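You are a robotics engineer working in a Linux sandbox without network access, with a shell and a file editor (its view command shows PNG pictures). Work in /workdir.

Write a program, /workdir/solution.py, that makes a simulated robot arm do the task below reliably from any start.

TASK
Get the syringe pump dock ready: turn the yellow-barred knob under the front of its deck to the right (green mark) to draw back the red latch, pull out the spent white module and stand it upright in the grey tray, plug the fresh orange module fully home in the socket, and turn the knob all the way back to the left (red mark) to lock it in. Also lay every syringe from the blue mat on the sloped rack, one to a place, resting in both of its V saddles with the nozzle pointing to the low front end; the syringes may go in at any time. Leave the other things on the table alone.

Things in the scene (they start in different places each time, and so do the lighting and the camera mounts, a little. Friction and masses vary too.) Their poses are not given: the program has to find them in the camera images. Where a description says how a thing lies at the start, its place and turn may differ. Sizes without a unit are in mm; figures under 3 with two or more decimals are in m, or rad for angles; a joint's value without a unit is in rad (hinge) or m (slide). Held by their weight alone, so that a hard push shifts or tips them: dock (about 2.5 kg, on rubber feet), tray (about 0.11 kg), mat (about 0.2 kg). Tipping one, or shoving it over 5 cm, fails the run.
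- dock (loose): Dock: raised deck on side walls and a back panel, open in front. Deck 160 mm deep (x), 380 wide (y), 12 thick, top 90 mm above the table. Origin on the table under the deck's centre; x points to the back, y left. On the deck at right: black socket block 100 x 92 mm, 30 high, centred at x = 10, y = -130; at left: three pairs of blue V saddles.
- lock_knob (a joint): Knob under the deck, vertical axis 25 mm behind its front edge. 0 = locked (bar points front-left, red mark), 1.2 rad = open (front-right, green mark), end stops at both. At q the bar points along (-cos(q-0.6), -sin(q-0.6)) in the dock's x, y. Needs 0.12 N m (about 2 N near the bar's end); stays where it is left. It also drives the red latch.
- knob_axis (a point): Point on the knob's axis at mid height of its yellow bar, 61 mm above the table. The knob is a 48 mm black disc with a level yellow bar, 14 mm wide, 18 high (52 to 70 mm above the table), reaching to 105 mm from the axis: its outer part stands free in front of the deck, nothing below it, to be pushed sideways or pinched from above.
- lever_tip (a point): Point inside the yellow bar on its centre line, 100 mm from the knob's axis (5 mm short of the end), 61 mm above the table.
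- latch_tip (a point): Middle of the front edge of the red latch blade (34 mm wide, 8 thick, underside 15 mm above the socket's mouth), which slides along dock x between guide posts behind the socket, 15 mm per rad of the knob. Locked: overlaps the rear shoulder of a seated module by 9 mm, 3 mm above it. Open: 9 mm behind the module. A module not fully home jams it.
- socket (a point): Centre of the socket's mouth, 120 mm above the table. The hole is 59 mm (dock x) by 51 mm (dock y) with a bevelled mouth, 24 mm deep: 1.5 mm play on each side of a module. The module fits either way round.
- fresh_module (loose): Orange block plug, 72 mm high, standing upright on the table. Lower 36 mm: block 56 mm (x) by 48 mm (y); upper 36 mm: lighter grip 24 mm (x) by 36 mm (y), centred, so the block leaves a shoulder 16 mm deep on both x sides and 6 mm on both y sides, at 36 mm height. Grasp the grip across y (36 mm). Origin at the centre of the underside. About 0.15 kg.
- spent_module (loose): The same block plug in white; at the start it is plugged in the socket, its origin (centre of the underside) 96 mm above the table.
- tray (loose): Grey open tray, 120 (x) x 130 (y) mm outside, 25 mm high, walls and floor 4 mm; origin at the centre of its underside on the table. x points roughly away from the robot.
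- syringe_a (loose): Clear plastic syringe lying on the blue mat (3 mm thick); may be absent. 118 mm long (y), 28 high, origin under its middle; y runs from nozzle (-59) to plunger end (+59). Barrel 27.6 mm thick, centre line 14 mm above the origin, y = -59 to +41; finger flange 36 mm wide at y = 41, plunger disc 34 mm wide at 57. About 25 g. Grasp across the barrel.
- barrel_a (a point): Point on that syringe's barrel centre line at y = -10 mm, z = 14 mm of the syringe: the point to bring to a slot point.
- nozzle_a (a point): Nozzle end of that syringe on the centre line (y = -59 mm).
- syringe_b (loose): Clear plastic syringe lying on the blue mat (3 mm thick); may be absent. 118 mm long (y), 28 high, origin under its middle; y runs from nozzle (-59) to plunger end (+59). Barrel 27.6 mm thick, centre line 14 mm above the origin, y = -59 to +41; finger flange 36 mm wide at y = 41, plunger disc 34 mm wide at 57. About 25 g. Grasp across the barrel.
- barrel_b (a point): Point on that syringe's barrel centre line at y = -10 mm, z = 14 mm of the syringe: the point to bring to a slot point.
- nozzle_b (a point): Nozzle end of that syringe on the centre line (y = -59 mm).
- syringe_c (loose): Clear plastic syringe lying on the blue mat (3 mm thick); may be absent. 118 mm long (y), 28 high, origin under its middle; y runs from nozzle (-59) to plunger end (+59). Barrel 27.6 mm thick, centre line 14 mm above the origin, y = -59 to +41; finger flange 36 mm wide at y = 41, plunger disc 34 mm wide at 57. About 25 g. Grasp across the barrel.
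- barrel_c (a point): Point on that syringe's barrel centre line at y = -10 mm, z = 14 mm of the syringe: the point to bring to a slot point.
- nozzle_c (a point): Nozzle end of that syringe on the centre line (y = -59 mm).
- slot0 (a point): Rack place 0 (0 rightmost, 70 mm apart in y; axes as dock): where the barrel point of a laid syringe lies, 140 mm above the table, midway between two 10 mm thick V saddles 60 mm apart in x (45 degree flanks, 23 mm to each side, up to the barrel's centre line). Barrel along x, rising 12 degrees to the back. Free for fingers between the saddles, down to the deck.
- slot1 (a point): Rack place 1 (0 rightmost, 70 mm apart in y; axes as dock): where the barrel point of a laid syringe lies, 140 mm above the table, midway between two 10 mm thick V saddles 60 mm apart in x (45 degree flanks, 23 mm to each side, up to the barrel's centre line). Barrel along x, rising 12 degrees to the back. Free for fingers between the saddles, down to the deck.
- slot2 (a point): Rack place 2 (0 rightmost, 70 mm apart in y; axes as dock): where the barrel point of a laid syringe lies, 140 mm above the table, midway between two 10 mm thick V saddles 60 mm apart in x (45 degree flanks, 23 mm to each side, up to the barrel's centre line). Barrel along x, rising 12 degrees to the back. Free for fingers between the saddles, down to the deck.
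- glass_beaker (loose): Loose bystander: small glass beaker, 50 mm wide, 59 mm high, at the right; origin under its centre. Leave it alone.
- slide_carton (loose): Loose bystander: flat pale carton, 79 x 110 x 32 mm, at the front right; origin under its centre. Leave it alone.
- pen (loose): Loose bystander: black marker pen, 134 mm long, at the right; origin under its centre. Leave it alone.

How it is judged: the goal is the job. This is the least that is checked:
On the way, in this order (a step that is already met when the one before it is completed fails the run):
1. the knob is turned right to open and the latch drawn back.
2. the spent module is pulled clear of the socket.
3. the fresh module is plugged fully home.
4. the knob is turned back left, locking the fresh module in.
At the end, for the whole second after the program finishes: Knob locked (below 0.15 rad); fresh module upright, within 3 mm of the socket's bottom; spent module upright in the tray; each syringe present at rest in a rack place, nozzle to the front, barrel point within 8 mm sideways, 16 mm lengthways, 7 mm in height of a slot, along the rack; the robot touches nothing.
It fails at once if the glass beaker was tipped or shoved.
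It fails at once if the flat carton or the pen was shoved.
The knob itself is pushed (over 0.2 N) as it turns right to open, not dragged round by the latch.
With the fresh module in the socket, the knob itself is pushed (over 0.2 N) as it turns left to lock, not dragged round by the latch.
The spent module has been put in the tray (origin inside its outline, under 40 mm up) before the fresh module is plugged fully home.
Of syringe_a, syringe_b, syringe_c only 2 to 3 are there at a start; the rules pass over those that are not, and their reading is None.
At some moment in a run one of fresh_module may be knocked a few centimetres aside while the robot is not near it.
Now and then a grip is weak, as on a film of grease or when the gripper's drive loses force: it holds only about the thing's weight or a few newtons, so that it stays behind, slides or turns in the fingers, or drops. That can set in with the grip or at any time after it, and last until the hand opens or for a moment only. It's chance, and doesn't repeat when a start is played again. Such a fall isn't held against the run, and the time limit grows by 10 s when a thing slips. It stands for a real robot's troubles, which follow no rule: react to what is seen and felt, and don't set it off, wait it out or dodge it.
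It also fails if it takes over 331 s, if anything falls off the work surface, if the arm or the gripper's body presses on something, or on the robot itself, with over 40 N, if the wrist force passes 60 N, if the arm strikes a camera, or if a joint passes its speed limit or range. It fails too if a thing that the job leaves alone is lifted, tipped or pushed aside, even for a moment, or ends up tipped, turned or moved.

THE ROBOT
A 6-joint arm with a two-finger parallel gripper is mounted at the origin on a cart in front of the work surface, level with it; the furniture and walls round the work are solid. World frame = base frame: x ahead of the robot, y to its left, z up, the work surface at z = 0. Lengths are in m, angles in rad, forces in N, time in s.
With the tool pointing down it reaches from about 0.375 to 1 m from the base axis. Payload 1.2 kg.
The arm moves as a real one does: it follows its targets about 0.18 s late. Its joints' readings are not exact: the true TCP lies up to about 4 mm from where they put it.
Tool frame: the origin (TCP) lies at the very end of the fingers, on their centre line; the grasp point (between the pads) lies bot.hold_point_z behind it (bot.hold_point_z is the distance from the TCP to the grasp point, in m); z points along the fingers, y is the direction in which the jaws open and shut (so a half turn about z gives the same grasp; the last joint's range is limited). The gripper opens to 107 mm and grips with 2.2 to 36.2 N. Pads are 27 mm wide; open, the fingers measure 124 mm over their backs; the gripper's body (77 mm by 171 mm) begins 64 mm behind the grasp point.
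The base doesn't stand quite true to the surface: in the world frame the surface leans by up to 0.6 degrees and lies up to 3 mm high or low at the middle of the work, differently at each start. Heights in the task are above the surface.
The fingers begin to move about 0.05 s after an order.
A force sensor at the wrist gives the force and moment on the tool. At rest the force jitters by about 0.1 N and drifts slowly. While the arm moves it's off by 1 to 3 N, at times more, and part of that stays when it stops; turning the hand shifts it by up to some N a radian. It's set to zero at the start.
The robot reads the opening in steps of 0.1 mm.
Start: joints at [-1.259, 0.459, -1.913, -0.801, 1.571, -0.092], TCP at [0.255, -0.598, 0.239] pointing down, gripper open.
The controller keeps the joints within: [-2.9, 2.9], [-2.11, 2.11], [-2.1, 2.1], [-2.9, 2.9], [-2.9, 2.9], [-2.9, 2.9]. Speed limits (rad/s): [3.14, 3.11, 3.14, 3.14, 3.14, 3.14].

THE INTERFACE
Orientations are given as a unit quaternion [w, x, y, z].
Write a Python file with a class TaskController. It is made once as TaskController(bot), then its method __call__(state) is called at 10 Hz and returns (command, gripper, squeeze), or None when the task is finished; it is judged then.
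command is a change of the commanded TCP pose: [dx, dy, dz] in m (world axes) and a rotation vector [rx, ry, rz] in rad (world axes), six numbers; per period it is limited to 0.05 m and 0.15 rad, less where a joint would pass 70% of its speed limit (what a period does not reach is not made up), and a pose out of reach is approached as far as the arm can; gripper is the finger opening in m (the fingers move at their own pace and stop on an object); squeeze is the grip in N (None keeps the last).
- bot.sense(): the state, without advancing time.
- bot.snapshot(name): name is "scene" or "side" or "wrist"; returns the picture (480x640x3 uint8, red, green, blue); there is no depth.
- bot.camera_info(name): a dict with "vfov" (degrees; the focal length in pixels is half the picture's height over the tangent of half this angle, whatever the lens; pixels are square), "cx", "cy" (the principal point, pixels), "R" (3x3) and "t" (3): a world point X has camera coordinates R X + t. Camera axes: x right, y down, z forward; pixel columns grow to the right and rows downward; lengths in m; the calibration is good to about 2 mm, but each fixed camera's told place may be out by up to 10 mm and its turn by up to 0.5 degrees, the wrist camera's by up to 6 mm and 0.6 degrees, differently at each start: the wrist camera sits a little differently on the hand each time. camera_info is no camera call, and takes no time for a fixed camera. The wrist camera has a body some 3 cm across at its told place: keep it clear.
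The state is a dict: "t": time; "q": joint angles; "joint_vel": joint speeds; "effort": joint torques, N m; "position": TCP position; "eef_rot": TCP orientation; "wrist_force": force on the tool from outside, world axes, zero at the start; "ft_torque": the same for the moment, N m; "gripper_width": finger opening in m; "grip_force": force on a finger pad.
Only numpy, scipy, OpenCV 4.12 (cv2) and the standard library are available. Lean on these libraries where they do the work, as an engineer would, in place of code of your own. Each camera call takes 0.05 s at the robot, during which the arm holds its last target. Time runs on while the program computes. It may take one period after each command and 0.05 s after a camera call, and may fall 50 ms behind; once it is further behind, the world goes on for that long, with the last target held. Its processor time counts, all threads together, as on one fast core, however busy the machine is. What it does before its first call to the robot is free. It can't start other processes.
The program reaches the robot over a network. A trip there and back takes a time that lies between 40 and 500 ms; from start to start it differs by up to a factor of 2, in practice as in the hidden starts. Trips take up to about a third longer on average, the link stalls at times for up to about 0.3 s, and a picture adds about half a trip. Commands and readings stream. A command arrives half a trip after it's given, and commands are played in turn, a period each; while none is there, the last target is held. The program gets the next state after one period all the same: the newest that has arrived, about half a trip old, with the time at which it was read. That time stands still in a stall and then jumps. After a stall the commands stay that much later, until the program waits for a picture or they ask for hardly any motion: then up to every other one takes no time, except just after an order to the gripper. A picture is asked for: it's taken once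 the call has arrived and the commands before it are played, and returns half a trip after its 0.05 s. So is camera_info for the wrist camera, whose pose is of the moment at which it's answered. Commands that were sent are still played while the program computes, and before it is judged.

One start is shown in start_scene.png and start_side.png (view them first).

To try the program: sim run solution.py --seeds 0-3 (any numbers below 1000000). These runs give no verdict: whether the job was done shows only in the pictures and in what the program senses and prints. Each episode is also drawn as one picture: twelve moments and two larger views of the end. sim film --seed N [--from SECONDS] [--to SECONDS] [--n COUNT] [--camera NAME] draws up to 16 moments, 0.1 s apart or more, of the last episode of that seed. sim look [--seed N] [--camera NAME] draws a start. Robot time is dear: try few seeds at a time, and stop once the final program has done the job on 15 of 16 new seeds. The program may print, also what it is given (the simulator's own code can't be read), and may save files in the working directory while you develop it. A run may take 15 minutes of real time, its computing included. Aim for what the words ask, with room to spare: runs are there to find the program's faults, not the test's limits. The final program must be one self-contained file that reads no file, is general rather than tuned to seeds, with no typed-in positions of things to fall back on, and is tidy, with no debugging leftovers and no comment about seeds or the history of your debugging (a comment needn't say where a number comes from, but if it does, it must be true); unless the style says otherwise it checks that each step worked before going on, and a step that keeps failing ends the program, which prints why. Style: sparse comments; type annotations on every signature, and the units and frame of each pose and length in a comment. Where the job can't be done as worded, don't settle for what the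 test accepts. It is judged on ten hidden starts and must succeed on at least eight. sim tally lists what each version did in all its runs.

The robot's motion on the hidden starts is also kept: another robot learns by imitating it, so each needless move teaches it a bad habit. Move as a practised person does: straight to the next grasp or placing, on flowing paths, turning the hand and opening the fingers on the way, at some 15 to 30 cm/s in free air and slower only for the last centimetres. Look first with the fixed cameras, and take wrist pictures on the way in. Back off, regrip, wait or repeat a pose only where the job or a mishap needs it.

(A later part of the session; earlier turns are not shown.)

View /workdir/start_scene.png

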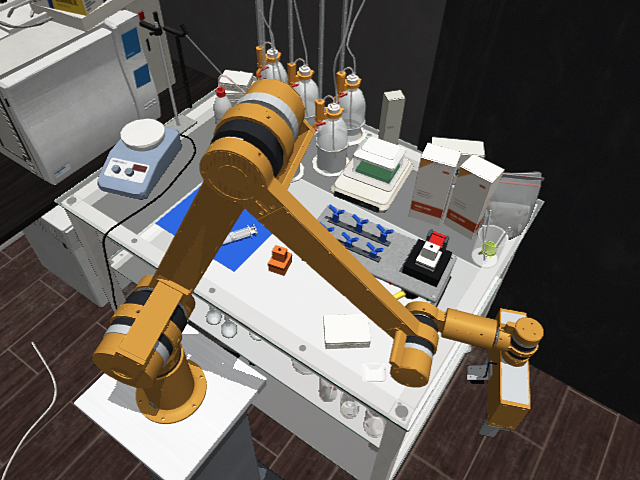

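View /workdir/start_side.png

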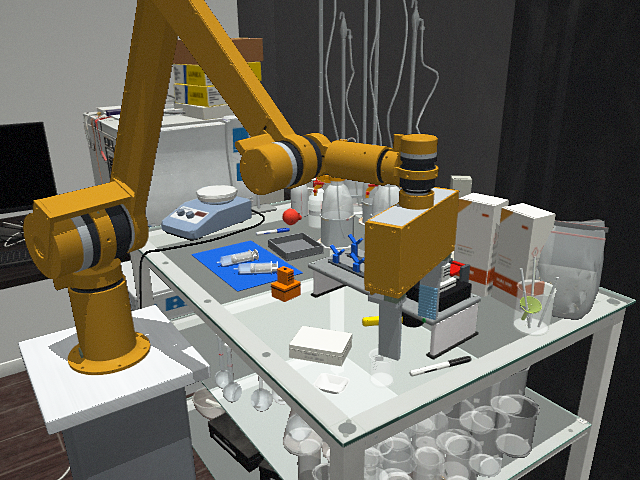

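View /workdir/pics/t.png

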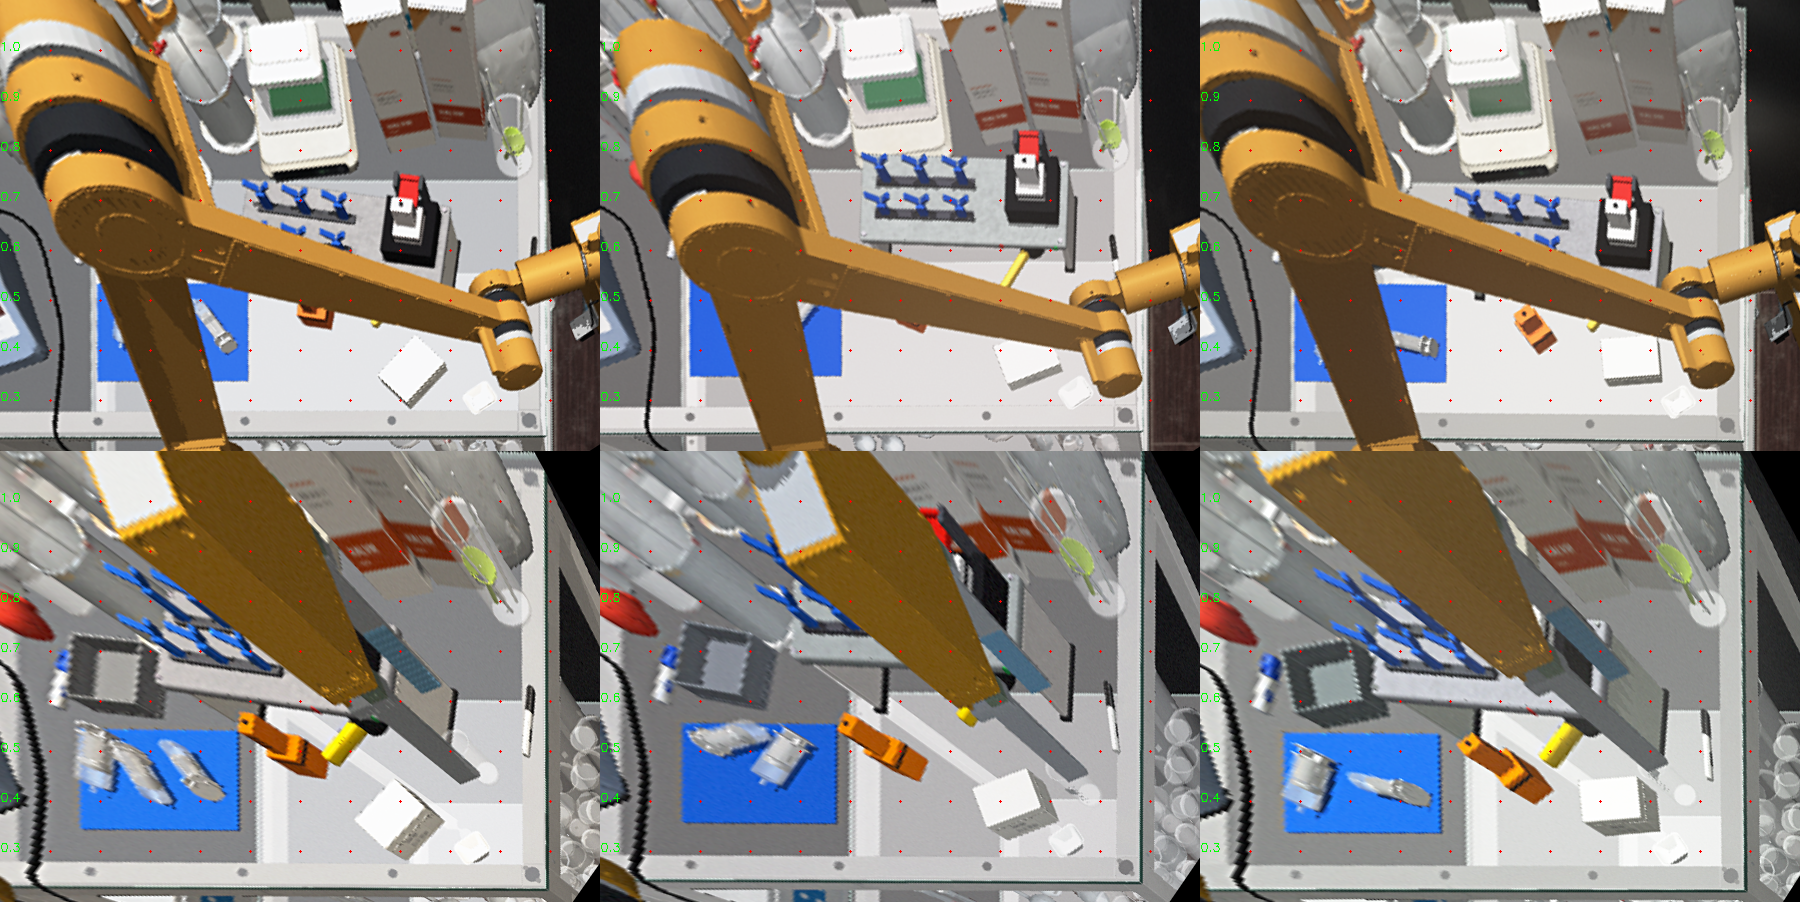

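```bash
cd /workdir; cat > probe1.py <<'E'
import numpy as np, cv2, pickle, time, os
from scipy.spatial.transform import Rotation as Ro
def down(yaw,pitch=0): return Ro.from_euler('z',yaw)*Ro.from_euler('y',pitch)*Ro.from_euler('x',np.pi)
class TaskController:
    def __init__(s, bot):
        s.bot=bot; s.st=bot.sense(); s.p=s.st['position'].copy(); s.r=Ro.from_quat(s.st['eef_rot'],scalar_first=True)
        s.g=.107; s.sq=10; s.log=[]; s.pics=[]; s.gen=s.run()
    def snap(s,n):
        im=s.bot.snapshot(n); st=s.bot.sense(); ci=s.bot.camera_info(n)
        s.pics.append(dict(n=n,im=im,st=st,ci=ci,before=s.st,cmd=(s.p.copy(),s.r.as_matrix())))
    def move(s,p,r,v=.25):
        p=np.array(p,float);d=p-s.p;w=(r*s.r.inv()).as_rotvec()
        n=int(np.ceil(max(np.linalg.norm(d)/v,np.linalg.norm(w)/1.2)*15))+2
        u=(1-np.cos(np.linspace(0,np.pi,n+1)))/2
        for du in np.diff(u):
            s.p=s.p+d*du; s.r=Ro.from_rotvec(w*du)*s.r
            yield np.r_[d*du,w*du]
    def wait(s,n):
        for _ in range(n): yield np.zeros(6)
    def run(s):
        for n in ('scene','side','wrist'): s.snap(n)
        for p,yaw,g in [((.47,-.24,.26),0,.107),((.58,-.26,.24),0,.107),((.58,-.26,.24),-1.5,.06),((.58,-.2,.26),1.5,.06),((.58,-.06,.24),0,.06),((.45,-.04,.16),0,.06),((.62,.33,.2),0,.036),((.45,.26,.25),0,.0),((.45,.26,.12),0,.107)]:
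            s.g=g
            if p[1]>.3: yield from s.move((.47,.2,.24),down(yaw))
            yield from s.move(p,down(yaw)); yield from s.wait(6); s.snap('wrist')
            if p[1]>.3: s.snap('scene'); s.snap('side')
        pickle.dump((s.log,s.pics),open(f'd/s1_{time.time():.3f}.pk','wb'))
    def __call__(s,st):
        s.st=st; s.log.append((st,s.p.copy(),s.r.as_matrix(),s.g))
        c=next(s.gen,None)
        return None if c is None else (c,s.g,s.sq)
E
time sim run probe1.py --seeds 0-2; cat > v3.py <<'E'
import pickle,glob,cv2,numpy as np
np.set_printoptions(precision=4,suppress=True,linewidth=200)
fs=sorted(glob.glob('d/s1_*'))
for k,f in enumerate(fs):
    log,pics=pickle.load(open(f,'rb'))
    ims=[p['im'][...,::-1] for p in pics[3:]]; ims+= [ims[0]*0]
    cv2.imwrite(f'pics/w{k}.png',np.vstack([np.hstack(ims[i:i+3]) for i in (0,3,6,9)]))
    for p in pics: print(p['n'],p['before']['t'],p['st']['t'],p['st']['position']-p['cmd'][0],p['st']['q'],p['st']['wrist_force'])
log,pics=pickle.load(open(fs[0],'rb'))
for st,p,R,g in log[:100]: print(st['t'],p,st['position']-p,st['wrist_force'],st['gripper_width'],g)
E
python3 v3.py
```

```text
seed 0: ran (31.79 s)
  peaks (forces smoothed over 0.04 s; joint_speed as a share of its limit): {'wrist_N': 0.78, 'joint_speed': 0.4}
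seed 1: ran (30.57 s)
  peaks (forces smoothed over 0.04 s; joint_speed as a share of its limit): {'wrist_N': 0.51, 'joint_speed': 0.4}
seed 2: ran (30.32 s)
  peaks (forces smoothed over 0.04 s; joint_speed as a share of its limit): {'wrist_N': 0.51, 'joint_speed': 0.4}
seed 0 drawn, picture: /workdir/pics/film_11_0.png
seed 1 drawn, picture: /workdir/pics/film_11_1.png
seed 2 drawn, picture: /workdir/pics/film_11_2.png
3 run
scene 0.0 0.175 [ 0. -0.  0.] [-1.2594  0.4591 -1.9129 -0.8     1.5708 -0.0924] [-0.0227 -0.1359  0.0395]
side 0.0 0.425 [ 0. -0.  0.] [-1.2594  0.4591 -1.9129 -0.8     1.5708 -0.0924] [-0.0555 -0.0649  0.0029]
wrist 0.0 0.6667 [ 0. -0.  0.] [-1.2594  0.4591 -1.9129 -0.8     1.5708 -0.0924] [ 0.0496 -0.0587 -0.0671]
wrist 4.1917 4.4417 [ 0.0189 -0.0199  0.015 ] [-0.5952  0.2607 -2.0975 -0.7673  1.5657 -0.595 ] [ 0.2452 -0.1431  0.1525]
wrist 6.0583 6.3083 [ 0.0188 -0.0199  0.0151] [-0.5268  0.4536 -1.8498 -0.7123  1.5671 -0.5267] [-0.0155  0.0342 -0.0984]
wrist 9.1417 9.4 [ 0.0189 -0.0199  0.0149] [-0.5346  0.4514 -1.8626 -0.7379  1.5909  0.9653] [ 0.0283 -0.1666 -0.0254]
wrist 14.1333 14.3833 [ 0.0189 -0.0199  0.015 ] [-0.4388  0.3899 -1.9024 -0.7219  1.55   -1.9388] [ 0.0259 -0.1205 -0.1641]
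wrist 17.2083 17.525 [ 0.0189 -0.0199  0.015 ] [-0.2329  0.3689 -1.9989 -0.7764  1.5732 -0.2329] [-0.0483 -0.1774 -0.3535]
wrist 19.4417 19.725 [ 0.1073 -0.0315  0.0545] [-0.2335  0.3808 -2.1012 -0.8217  1.568  -0.2335] [ 0.0117 -0.0512  0.0795]
wrist 23.75 23.9917 [ 0.1073 -0.0316  0.0546] [ 0.301   0.6609 -1.4324 -0.444   1.614   0.2993] [-0.1952 -0.0623  0.2278]
scene 23.75 24.3667 [ 0.1073 -0.0315  0.0545] [ 0.3011  0.6611 -1.4323 -0.444   1.614   0.2993] [ 0.0143 -0.0481  0.3263]
side 23.75 24.6 [ 0.1073 -0.0315  0.0545] [ 0.3011  0.6611 -1.4323 -0.444   1.614   0.2993] [-0.0729 -0.0912  0.4088]
wrist 26.6083 26.85 [ 0.1073 -0.0315  0.0544] [ 0.2745  0.307  -1.8963 -0.5527  1.6119  0.2727] [ 0.0278 -0.463   0.1616]
wrist 28.5833 28.8333 [ 0.1073 -0.0315  0.0547] [ 0.2744  0.5028 -2.0437 -0.8964  1.6119  0.2727] [ 0.2751 -0.146   0.4401]
scene 0.0 0.1833 [0. 0. 0.] [-1.2594  0.4591 -1.9133 -0.8     1.5708 -0.0924] [0.0517 0.0371 0.0306]
side 0.0 0.45 [-0.  0. -0.] [-1.2594  0.4591 -1.9133 -0.8     1.5708 -0.0924] [-0.0016  0.0325  0.1453]
wrist 0.0 0.7 [-0.  0. -0.] [-1.2594  0.4591 -1.9133 -0.8     1.5708 -0.0924] [0.0096 0.1471 0.017 ]
wrist 4.2333 4.5 [ 0.0189 -0.02    0.0151] [-0.5954  0.2606 -2.0975 -0.7675  1.5659 -0.5952] [ 0.0454  0.5103 -0.0438]
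wrist 6.1333 6.4 [ 0.0188 -0.02    0.0152] [-0.527   0.4535 -1.8498 -0.7126  1.5673 -0.5269] [-0.2642  0.5747  0.0418]
wrist 9.2417 9.5083 [ 0.0189 -0.02    0.0151] [-0.5346  0.4513 -1.8624 -0.7378  1.5906  0.9653] [-0.0147  0.0389  0.0272]
wrist 14.2417 14.5167 [ 0.0189 -0.02    0.0151] [-0.4391  0.3898 -1.9021 -0.7214  1.5504 -1.9391] [-0.2627  0.7199 -0.0694]
wrist 17.35 17.6083 [ 0.0189 -0.02    0.0151] [-0.2331  0.3687 -1.999  -0.7767  1.5732 -0.2331] [0.1252 0.5081 0.0321]
wrist 19.55 19.825 [ 0.1073 -0.0316  0.0547] [-0.2337  0.3806 -2.1012 -0.8218  1.568  -0.2337] [0.4    0.2315 0.0404]
wrist 23.8583 24.1333 [ 0.1073 -0.0317  0.0548] [ 0.3009  0.6607 -1.4326 -0.4443  1.6138  0.2991] [ 0.1668  0.3362 -0.0111]
scene 23.8583 24.5333 [ 0.1073 -0.0317  0.0547] [ 0.301   0.6609 -1.4325 -0.4443  1.6138  0.2991] [ 0.0848  0.4472 -0.0238]
side 23.8583 24.7833 [ 0.1073 -0.0316  0.0547] [ 0.301   0.6609 -1.4325 -0.4443  1.6138  0.2991] [ 0.1633  0.5465 -0.0994]
wrist 26.7917 27.0583 [ 0.1074 -0.0316  0.0545] [ 0.2743  0.3067 -1.8964 -0.5528  1.6118  0.2725] [0.4318 0.6034 0.0504]
wrist 28.7917 29.0583 [ 0.1074 -0.0316  0.0549] [ 0.2743  0.5025 -2.0439 -0.8966  1.6117  0.2725] [ 0.4232  0.6175 -0.078 ]
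scene 0.0 0.2167 [ 0.  0. -0.] [-1.2594  0.4591 -1.9133 -0.8     1.5708 -0.0924] [-0.0537  0.0803  0.    ]
side 0.0 0.5167 [ 0.  0. -0.] [-1.2594  0.4591 -1.9133 -0.8     1.5708 -0.0924] [ 0.0663 -0.0601 -0.0227]
wrist 0.0 0.825 [-0.  0. -0.] [-1.2594  0.4591 -1.9133 -0.8     1.5708 -0.0924] [-0.0807 -0.0255 -0.0483]
wrist 4.4083 4.7333 [ 0.0189 -0.02    0.0151] [-0.5954  0.2606 -2.0975 -0.7675  1.5659 -0.5952] [-0.5787 -0.2993 -0.2185]
wrist 6.3917 6.7083 [ 0.0189 -0.02    0.0152] [-0.527   0.4535 -1.8498 -0.7126  1.5673 -0.5269] [-0.713   0.1663 -0.0659]
wrist 9.5583 9.875 [ 0.0189 -0.02    0.0151] [-0.5346  0.4513 -1.8624 -0.7378  1.5906  0.9653] [ 0.0724 -0.0732 -0.1255]
wrist 14.625 14.925 [ 0.0189 -0.02    0.0151] [-0.4391  0.3898 -1.9021 -0.7214  1.5504 -1.9391] [-0.3746 -1.0435 -0.1464]
wrist 17.7917 18.1 [ 0.0189 -0.02    0.0151] [-0.2331  0.3687 -1.999  -0.7767  1.5732 -0.2331] [-0.6424 -0.1254 -0.1557]
wrist 20.0667 20.3667 [ 0.1073 -0.0317  0.0547] [-0.2337  0.3806 -2.1012 -0.8218  1.568  -0.2337] [-0.5744 -0.147   0.3924]
wrist 24.4333 24.8167 [ 0.1073 -0.0317  0.0547] [ 0.3009  0.6607 -1.4325 -0.4443  1.6138  0.2992] [-0.9566  0.0469  0.1978]
scene 24.4333 25.275 [ 0.1073 -0.0317  0.0547] [ 0.301   0.6609 -1.4325 -0.4443  1.6138  0.2992] [-0.8605  0.0518  0.2575]
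side 24.4333 25.575 [ 0.1073 -0.0316  0.0547] [ 0.301   0.6609 -1.4325 -0.4443  1.6139  0.2992] [-0.8015  0.0578  0.2366]
wrist 27.575 27.95 [ 0.1073 -0.0316  0.0546] [ 0.2743  0.3067 -1.8965 -0.5528  1.6118  0.2725] [-0.5981 -0.003   0.1635]
wrist 29.7333 30.1 [ 0.1074 -0.0316  0.055 ] [ 0.2743  0.5023 -2.0439 -0.8966  1.6117  0.2725] [-0.5176 -0.1284  0.3884]
0.0 [ 0.2553 -0.5976  0.238 ] [0. 0. 0.] [0. 0. 0.] 0.106708 0.107
0.8833 [ 0.256  -0.5965  0.2381] [-0.0007 -0.0011 -0.0001] [ 0.0668 -0.0805  0.0036] 0.106708 0.107
0.9917 [ 0.258  -0.5931  0.2383] [-0.0027 -0.0045 -0.0003] [ 0.0524 -0.0114 -0.1143] 0.106708 0.107
1.0917 [ 0.2614 -0.5875  0.2386] [-0.0059 -0.01   -0.0006] [-0.1341 -0.3217  0.2319] 0.106708 0.107
1.1917 [ 0.266  -0.5799  0.2391] [-0.0096 -0.0163 -0.0011] [-0.4951 -0.7877  0.3809] 0.106708 0.107
1.2917 [ 0.2718 -0.5702  0.2397] [-0.0134 -0.0224 -0.0014] [ 0.1437 -1.0427  0.0107] 0.106708 0.107
1.3917 [ 0.2788 -0.5586  0.2404] [-0.017  -0.0284 -0.0015] [ 0.0006 -0.7603 -0.6567] 0.106708 0.107
1.4917 [ 0.2868 -0.5452  0.2412] [-0.0204 -0.0342 -0.0017] [ 0.3988 -0.6372 -0.5107] 0.106708 0.107
1.5833 [ 0.2957 -0.5303  0.2421] [-0.024  -0.0405 -0.002 ] [-0.2877  0.3088 -0.0572] 0.106708 0.107
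1.6833 [ 0.3056 -0.5139  0.2431] [-0.027  -0.0455 -0.0022] [-0.0972 -0.6125 -0.5632] 0.106708 0.107
1.7833 [ 0.3161 -0.4964  0.2442] [-0.0296 -0.0501 -0.0025] [-0.0729 -0.1075 -0.613 ] 0.106708 0.107
1.8917 [ 0.3272 -0.4778  0.2454] [-0.0311 -0.0527 -0.0026] [-0.2451 -0.3657  0.9142] 0.106708 0.107
1.9833 [ 0.3388 -0.4586  0.2466] [-0.0338 -0.0573 -0.0029] [-0.8591  0.1219 -0.4543] 0.106708 0.107
2.0917 [ 0.3507 -0.4388  0.2478] [-0.0343 -0.0583 -0.0029] [ 0.2707 -0.1997 -0.2658] 0.106708 0.107
2.1917 [ 0.3627 -0.4188  0.249 ] [-0.0349 -0.0605 -0.0027] [-0.359   0.8175  0.0124] 0.106708 0.107
2.2833 [ 0.3747 -0.3988  0.2502] [-0.035  -0.065  -0.0015] [ 0.9857 -0.469  -0.2761] 0.106708 0.107
2.3917 [ 0.3866 -0.379   0.2514] [-0.0313 -0.067   0.0009] [-0.9434  0.0799 -0.0501] 0.106708 0.107
2.4833 [ 0.3981 -0.3597  0.2526] [-0.0293 -0.0711  0.0028] [-0.274  -0.3503  0.1449] 0.106708 0.107
2.5833 [ 0.4092 -0.3412  0.2538] [-0.0258 -0.0727  0.005 ] [-0.204   0.1313  0.2155] 0.106708 0.107
2.6833 [ 0.4198 -0.3237  0.2549] [-0.0221 -0.073   0.007 ] [-0.8057 -0.3221 -0.2628] 0.106708 0.107
2.7917 [ 0.4296 -0.3073  0.2559] [-0.0172 -0.0706  0.009 ] [-0.0519 -0.2182 -1.6239] 0.106708 0.107
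2.8917 [ 0.4386 -0.2924  0.2568] [-0.0135 -0.0685  0.0104] [-1.0004  0.4606 -0.4273] 0.106708 0.107
2.9917 [ 0.4466 -0.279   0.2576] [-0.0098 -0.0652  0.0115] [ 0.4734 -0.596   0.2662] 0.106708 0.107
3.0917 [ 0.4535 -0.2674  0.2583] [-0.0062 -0.0611  0.0124] [0.1831 0.404  0.0451] 0.106708 0.107
3.1833 [ 0.4594 -0.2577  0.2589] [-0.0034 -0.0572  0.0129] [ 0.3117 -0.4847  0.2909] 0.106708 0.107
3.2833 [ 0.464  -0.25    0.2594] [ 0.0001 -0.0515  0.0133] [ 0.3333 -0.1693 -0.6955] 0.106708 0.107
3.3917 [ 0.4673 -0.2445  0.2597] [ 0.0041 -0.0443  0.0134] [ 0.0392 -0.2358  0.4968] 0.106708 0.107
3.4833 [ 0.4693 -0.2411  0.2599] [ 0.0072 -0.0387  0.0134] [-0.2833  0.1678  0.0278] 0.106708 0.107
3.5833 [ 0.47 -0.24  0.26] [ 0.0114 -0.0321  0.0139] [ 0.3482 -0.0726  0.4601] 0.106708 0.107
3.6917 [ 0.47 -0.24  0.26] [ 0.0151 -0.026   0.0144] [ 0.02   -0.2607  0.3719] 0.106708 0.107
3.7833 [ 0.47 -0.24  0.26] [ 0.0171 -0.0228  0.0147] [-0.344   0.4405  0.3058] 0.106708 0.107
3.8833 [ 0.47 -0.24  0.26] [ 0.0182 -0.021   0.0148] [-0.1186  0.1521  0.2715] 0.106708 0.107
3.9917 [ 0.47 -0.24  0.26] [ 0.0186 -0.0204  0.0149] [ 0.1076 -0.0372 -0.0453] 0.106708 0.107
4.0833 [ 0.47 -0.24  0.26] [ 0.0187 -0.0202  0.0149] [ 0.1768 -0.3478  0.0359] 0.106708 0.107
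4.1917 [ 0.47 -0.24  0.26] [ 0.0188 -0.0201  0.0149] [-0.0019 -0.1926  0.2286] 0.106708 0.107
4.65 [ 0.4733 -0.2406  0.2594] [ 0.0156 -0.0193  0.0156] [ 0.3602 -0.1905  0.2592] 0.106708 0.107
4.7667 [ 0.4829 -0.2423  0.2577] [ 0.0061 -0.0175  0.0173] [0.1803 0.0094 0.1837] 0.106708 0.107
4.8667 [ 0.4975 -0.245   0.255 ] [-0.0072 -0.0151  0.0207] [-0.2037 -0.0436  0.1166] 0.106708 0.107
4.9667 [ 0.5154 -0.2483  0.2517] [-0.0202 -0.0129  0.0237] [-1.0458 -0.2046  0.0212] 0.106708 0.107
5.0583 [ 0.5346 -0.2517  0.2483] [-0.0305 -0.0111  0.0254] [-0.8071 -0.1738 -0.2966] 0.106708 0.107
5.1667 [ 0.5525 -0.255   0.245 ] [-0.0334 -0.0107  0.0252] [-0.7771 -0.3435 -0.487 ] 0.106708 0.107
5.2583 [ 0.5671 -0.2577  0.2423] [-0.0327 -0.0108  0.0246] [0.3208 0.1494 0.4844] 0.106708 0.107
5.3667 [ 0.5767 -0.2594  0.2406] [-0.0229 -0.0125  0.0224] [-0.1588  0.6707 -0.6427] 0.106708 0.107
5.4667 [ 0.58 -0.26  0.24] [-0.0096 -0.0149  0.0195] [-0.0058 -0.3713 -0.0998] 0.106708 0.107
5.5583 [ 0.58 -0.26  0.24] [ 0.0029 -0.017   0.0167] [-0.5623  0.5861  0.2912] 0.106708 0.107
5.6583 [ 0.58 -0.26  0.24] [ 0.0119 -0.0185  0.0147] [ 0.1696 -0.1773 -0.5594] 0.106708 0.107
5.7667 [ 0.58 -0.26  0.24] [ 0.0164 -0.0193  0.0145] [ 0.1494 -0.4544  0.3378] 0.106708 0.107
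5.8583 [ 0.58 -0.26  0.24] [ 0.0178 -0.0196  0.0151] [-0.2307 -0.4202  0.1508] 0.106708 0.107
5.9583 [ 0.58 -0.26  0.24] [ 0.0184 -0.0198  0.0156] [-0.3272  0.1872  0.0451] 0.106708 0.107
6.0583 [ 0.58 -0.26  0.24] [ 0.0186 -0.0199  0.0156] [-0.2389 -0.024   0.1743] 0.106708 0.107
6.55 [ 0.58 -0.26  0.24] [ 0.0189 -0.0199  0.015 ] [ 0.0539 -0.0612 -0.0617] 0.106708 0.06
6.65 [ 0.58 -0.26  0.24] [ 0.0189 -0.0199  0.015 ] [-0.0338 -0.1597 -0.1478] 0.10522799999999999 0.06
6.7417 [ 0.58 -0.26  0.24] [ 0.0189 -0.0198  0.015 ] [ 0.2645 -0.0268 -0.0974] 0.09057599999999999 0.06
6.85 [ 0.58 -0.26  0.24] [ 0.0189 -0.0198  0.015 ] [ 0.211  -0.0903  0.2306] 0.068672 0.06
6.95 [ 0.58 -0.26  0.24] [ 0.019  -0.0197  0.015 ] [-0.05    0.077   0.1235] 0.061124 0.06
7.0417 [ 0.58 -0.26  0.24] [ 0.0191 -0.0195  0.015 ] [-0.1169  0.2995 -0.0066] 0.060087999999999996 0.06
7.15 [ 0.58 -0.26  0.24] [ 0.0192 -0.0193  0.0149] [0.5791 0.0121 0.4348] 0.060087999999999996 0.06
7.25 [ 0.58 -0.26  0.24] [ 0.0193 -0.0192  0.0149] [-0.4437 -0.2692  0.3417] 0.05994 0.06
7.35 [ 0.58 -0.26  0.24] [ 0.0193 -0.0192  0.0149] [-0.6253  0.3034 -0.1133] 0.05994 0.06
7.4417 [ 0.58 -0.26  0.24] [ 0.0193 -0.0192  0.0149] [-0.1311 -0.5693  0.132 ] 0.05994 0.06
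7.5417 [ 0.58 -0.26  0.24] [ 0.0194 -0.0193  0.015 ] [-0.1613 -0.0012 -0.019 ] 0.05994 0.06
7.65 [ 0.58 -0.26  0.24] [ 0.0196 -0.0193  0.015 ] [-0.1132 -0.5047  0.0455] 0.05994 0.06
7.75 [ 0.58 -0.26  0.24] [ 0.0195 -0.0193  0.0149] [-0.0022 -0.1511 -0.6534] 0.05994 0.06
7.8417 [ 0.58 -0.26  0.24] [ 0.0195 -0.0193  0.0148] [-0.7991 -1.192  -0.5819] 0.05994 0.06
7.9417 [ 0.58 -0.26  0.24] [ 0.0195 -0.0193  0.0146] [-0.5649 -0.2626  0.0594] 0.05994 0.06
8.05 [ 0.58 -0.26  0.24] [ 0.0195 -0.0193  0.0144] [-0.0377  0.3282  0.5825] 0.05994 0.06
8.1417 [ 0.58 -0.26  0.24] [ 0.0195 -0.0193  0.0143] [-0.1482 -0.1558  0.3591] 0.05994 0.06
8.2417 [ 0.58 -0.26  0.24] [ 0.0195 -0.0193  0.0142] [-0.1343  0.1377 -0.1421] 0.05994 0.06
8.3417 [ 0.58 -0.26  0.24] [ 0.0195 -0.0193  0.0141] [-0.1301 -0.0579  0.2456] 0.05994 0.06
8.45 [ 0.58 -0.26  0.24] [ 0.0195 -0.0193  0.0141] [ 0.6358 -0.7084 -0.2107] 0.05994 0.06
8.55 [ 0.58 -0.26  0.24] [ 0.0195 -0.0193  0.0141] [ 0.1978 -0.0485 -0.2907] 0.05994 0.06
8.6417 [ 0.58 -0.26  0.24] [ 0.0195 -0.0193  0.0141] [ 0.4424 -0.7033  0.0235] 0.05994 0.06
8.7417 [ 0.58 -0.26  0.24] [ 0.0195 -0.0193  0.0141] [ 0.4104 -0.1643 -0.3959] 0.05994 0.06
8.85 [ 0.58 -0.26  0.24] [ 0.0193 -0.0195  0.0144] [-0.0177 -0.1663  0.2294] 0.05994 0.06
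8.95 [ 0.58 -0.26  0.24] [ 0.0191 -0.0196  0.0147] [ 0.0921 -0.0943 -0.2309] 0.05994 0.06
9.0417 [ 0.58 -0.26  0.24] [ 0.019  -0.0198  0.0148] [ 0.1307 -0.2392 -0.0203] 0.05994 0.06
9.1417 [ 0.58 -0.26  0.24] [ 0.019  -0.0198  0.0149] [ 0.17   -0.2324 -0.0853] 0.05994 0.06
9.625 [ 0.58   -0.2599  0.24  ] [ 0.0189 -0.02    0.0149] [-0.0665 -0.3188  0.0786] 0.05994 0.06
9.7333 [ 0.58   -0.2596  0.2401] [ 0.0189 -0.0202  0.0148] [-0.1023 -0.2869 -0.0706] 0.05994 0.06
9.8333 [ 0.58   -0.2592  0.2403] [ 0.0189 -0.0207  0.0147] [ 0.0738 -0.2101 -0.0762] 0.05994 0.06
9.925 [ 0.58   -0.2585  0.2405] [ 0.0189 -0.0213  0.0146] [-0.2285 -0.4883 -0.2681] 0.05994 0.06
10.025 [ 0.58   -0.2577  0.2408] [ 0.0189 -0.0221  0.0145] [-0.1466  0.2508  0.3121] 0.05994 0.06
10.1333 [ 0.58   -0.2567  0.2411] [ 0.0188 -0.0227  0.0143] [ 0.1129 -0.601  -0.083 ] 0.05994 0.06
10.2333 [ 0.58   -0.2556  0.2415] [ 0.0189 -0.0231  0.0141] [-0.3177 -0.67    0.1055] 0.05994 0.06
10.3333 [ 0.58   -0.2543  0.2419] [ 0.0189 -0.0235  0.0139] [ 0.2326 -0.3361 -0.2306] 0.05994 0.06
10.4333 [ 0.58   -0.2528  0.2424] [ 0.0189 -0.0241  0.0138] [-0.1536 -0.4305  0.1537] 0.05994 0.06
10.5333 [ 0.58   -0.2512  0.2429] [ 0.0189 -0.0245  0.0136] [ 0.0644 -0.05   -0.3409] 0.05994 0.06
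10.625 [ 0.58   -0.2495  0.2435] [ 0.0189 -0.0251  0.0134] [ 0.2779 -0.1199 -0.3792] 0.05994 0.06
10.725 [ 0.58   -0.2476  0.2441] [ 0.0189 -0.0255  0.0132] [-0.0078  0.2081 -0.1666] 0.05994 0.06
10.8333 [ 0.58   -0.2457  0.2448] [ 0.0189 -0.0258  0.0132] [-0.2296 -0.9965  0.2346] 0.05994 0.06
10.9333 [ 0.58   -0.2436  0.2455] [ 0.0189 -0.0261  0.0131] [-0.0684 -0.4154  0.1682] 0.05994 0.06
11.0333 [ 0.58   -0.2415  0.2462] [ 0.0189 -0.0264  0.013 ] [-0.1223 -0.1699  0.0135] 0.05994 0.06
11.1333 [ 0.58   -0.2393  0.2469] [ 0.0189 -0.0267  0.0129] [-0.2319  0.1025 -0.1626] 0.05994 0.06
11.2333 [ 0.58   -0.237   0.2477] [ 0.0189 -0.0269  0.0128] [-0.0821 -0.3366 -0.021 ] 0.05994 0.06
11.3333 [ 0.58   -0.2347  0.2484] [ 0.0189 -0.0271  0.0127] [-0.7757 -0.5579 -0.6025] 0.05994 0.06
11.425 [ 0.58   -0.2324  0.2492] [ 0.0189 -0.0274  0.0126] [0.4598 0.3399 0.2079] 0.05994 0.06
11.525 [ 0.58 -0.23  0.25] [ 0.0189 -0.0275  0.0126] [ 0.1109 -0.2819 -0.8155] 0.05994 0.06
11.6333 [ 0.58   -0.2276  0.2508] [ 0.0189 -0.0274  0.0126] [-0.077   0.0793 -0.5438] 0.05994 0.06
11.7333 [ 0.58   -0.2253  0.2516] [ 0.0189 -0.0274  0.0126] [0.1425 0.6102 0.0645] 0.05994 0.06
11.825 [ 0.58   -0.223   0.2523] [ 0.0189 -0.0276  0.0126] [-0.0562 -0.8152  0.1308] 0.05994 0.06

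real	1m4.344s
user	0m0.034s
sys	0m0.004s
```

```bash
cd /workdir; cat > k.py <<'E'
import pickle,glob,cv2,numpy as np
from scipy.optimize import least_squares
from scipy.spatial.transform import Rotation as Ro
np.set_printoptions(precision=5,suppress=True,linewidth=200)
log,pics=pickle.load(open(sorted(glob.glob('d/s1_*'))[0],'rb'))
Q=np.array([l[0]['q'] for l in log]);P=np.array([l[0]['position'] for l in log]);R=Ro.from_quat([l[0]['eef_rot'] for l in log],scalar_first=True)
def rot(ax,a): return Ro.from_rotvec(np.outer(a,ax))
X,Y,Z=np.eye(3)
import itertools
for s3,s4,s5 in itertools.product((1,-1),repeat=3):
    R1=rot(Z,Q[:,0]);R2=R1*rot(Y,Q[:,1]);R3=R2*rot(Y,s3*Q[:,2]);R4=R3*rot(Y,s4*Q[:,3]);R5=R4*rot(Z,s5*Q[:,4])
    for ax in (X,Y,-X,-Y):
        R6=R5*rot(ax,Q[:,5]); E=R6.inv()*R; e=(E*E[0].inv()).magnitude().max()
        if e<.01:
            print(s3,s4,s5,ax,e,E[0].as_matrix())
            Rs=[R1,R2,R3,R4,R5,R6]
            def f(x): return (np.array([0,0,x[0]])+R1.apply([x[6],x[1],0])+R2.apply([x[7],0,x[2]])+R3.apply([x[8],0,x[3]])+R4.apply([0,0,x[4]])+R.apply([0,0,x[5]])-P).ravel()
            r=least_squares(f,np.zeros(9));print(r.x,np.abs(r.fun).max())
E
python3 k.py
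```

View /workdir/pics/w0.png

```text
-1 1 1 [-0. -1. -0.] 1.0663343936900017e-15 [[ 0. -1.  0.]
 [ 0. -0. -1.]
 [ 1.  0.  0.]]
[ 0.26358  0.05996  0.5184   0.37915  0.15379  0.21779 -0.       0.      -0.     ] 4.691051991301265e-10
```

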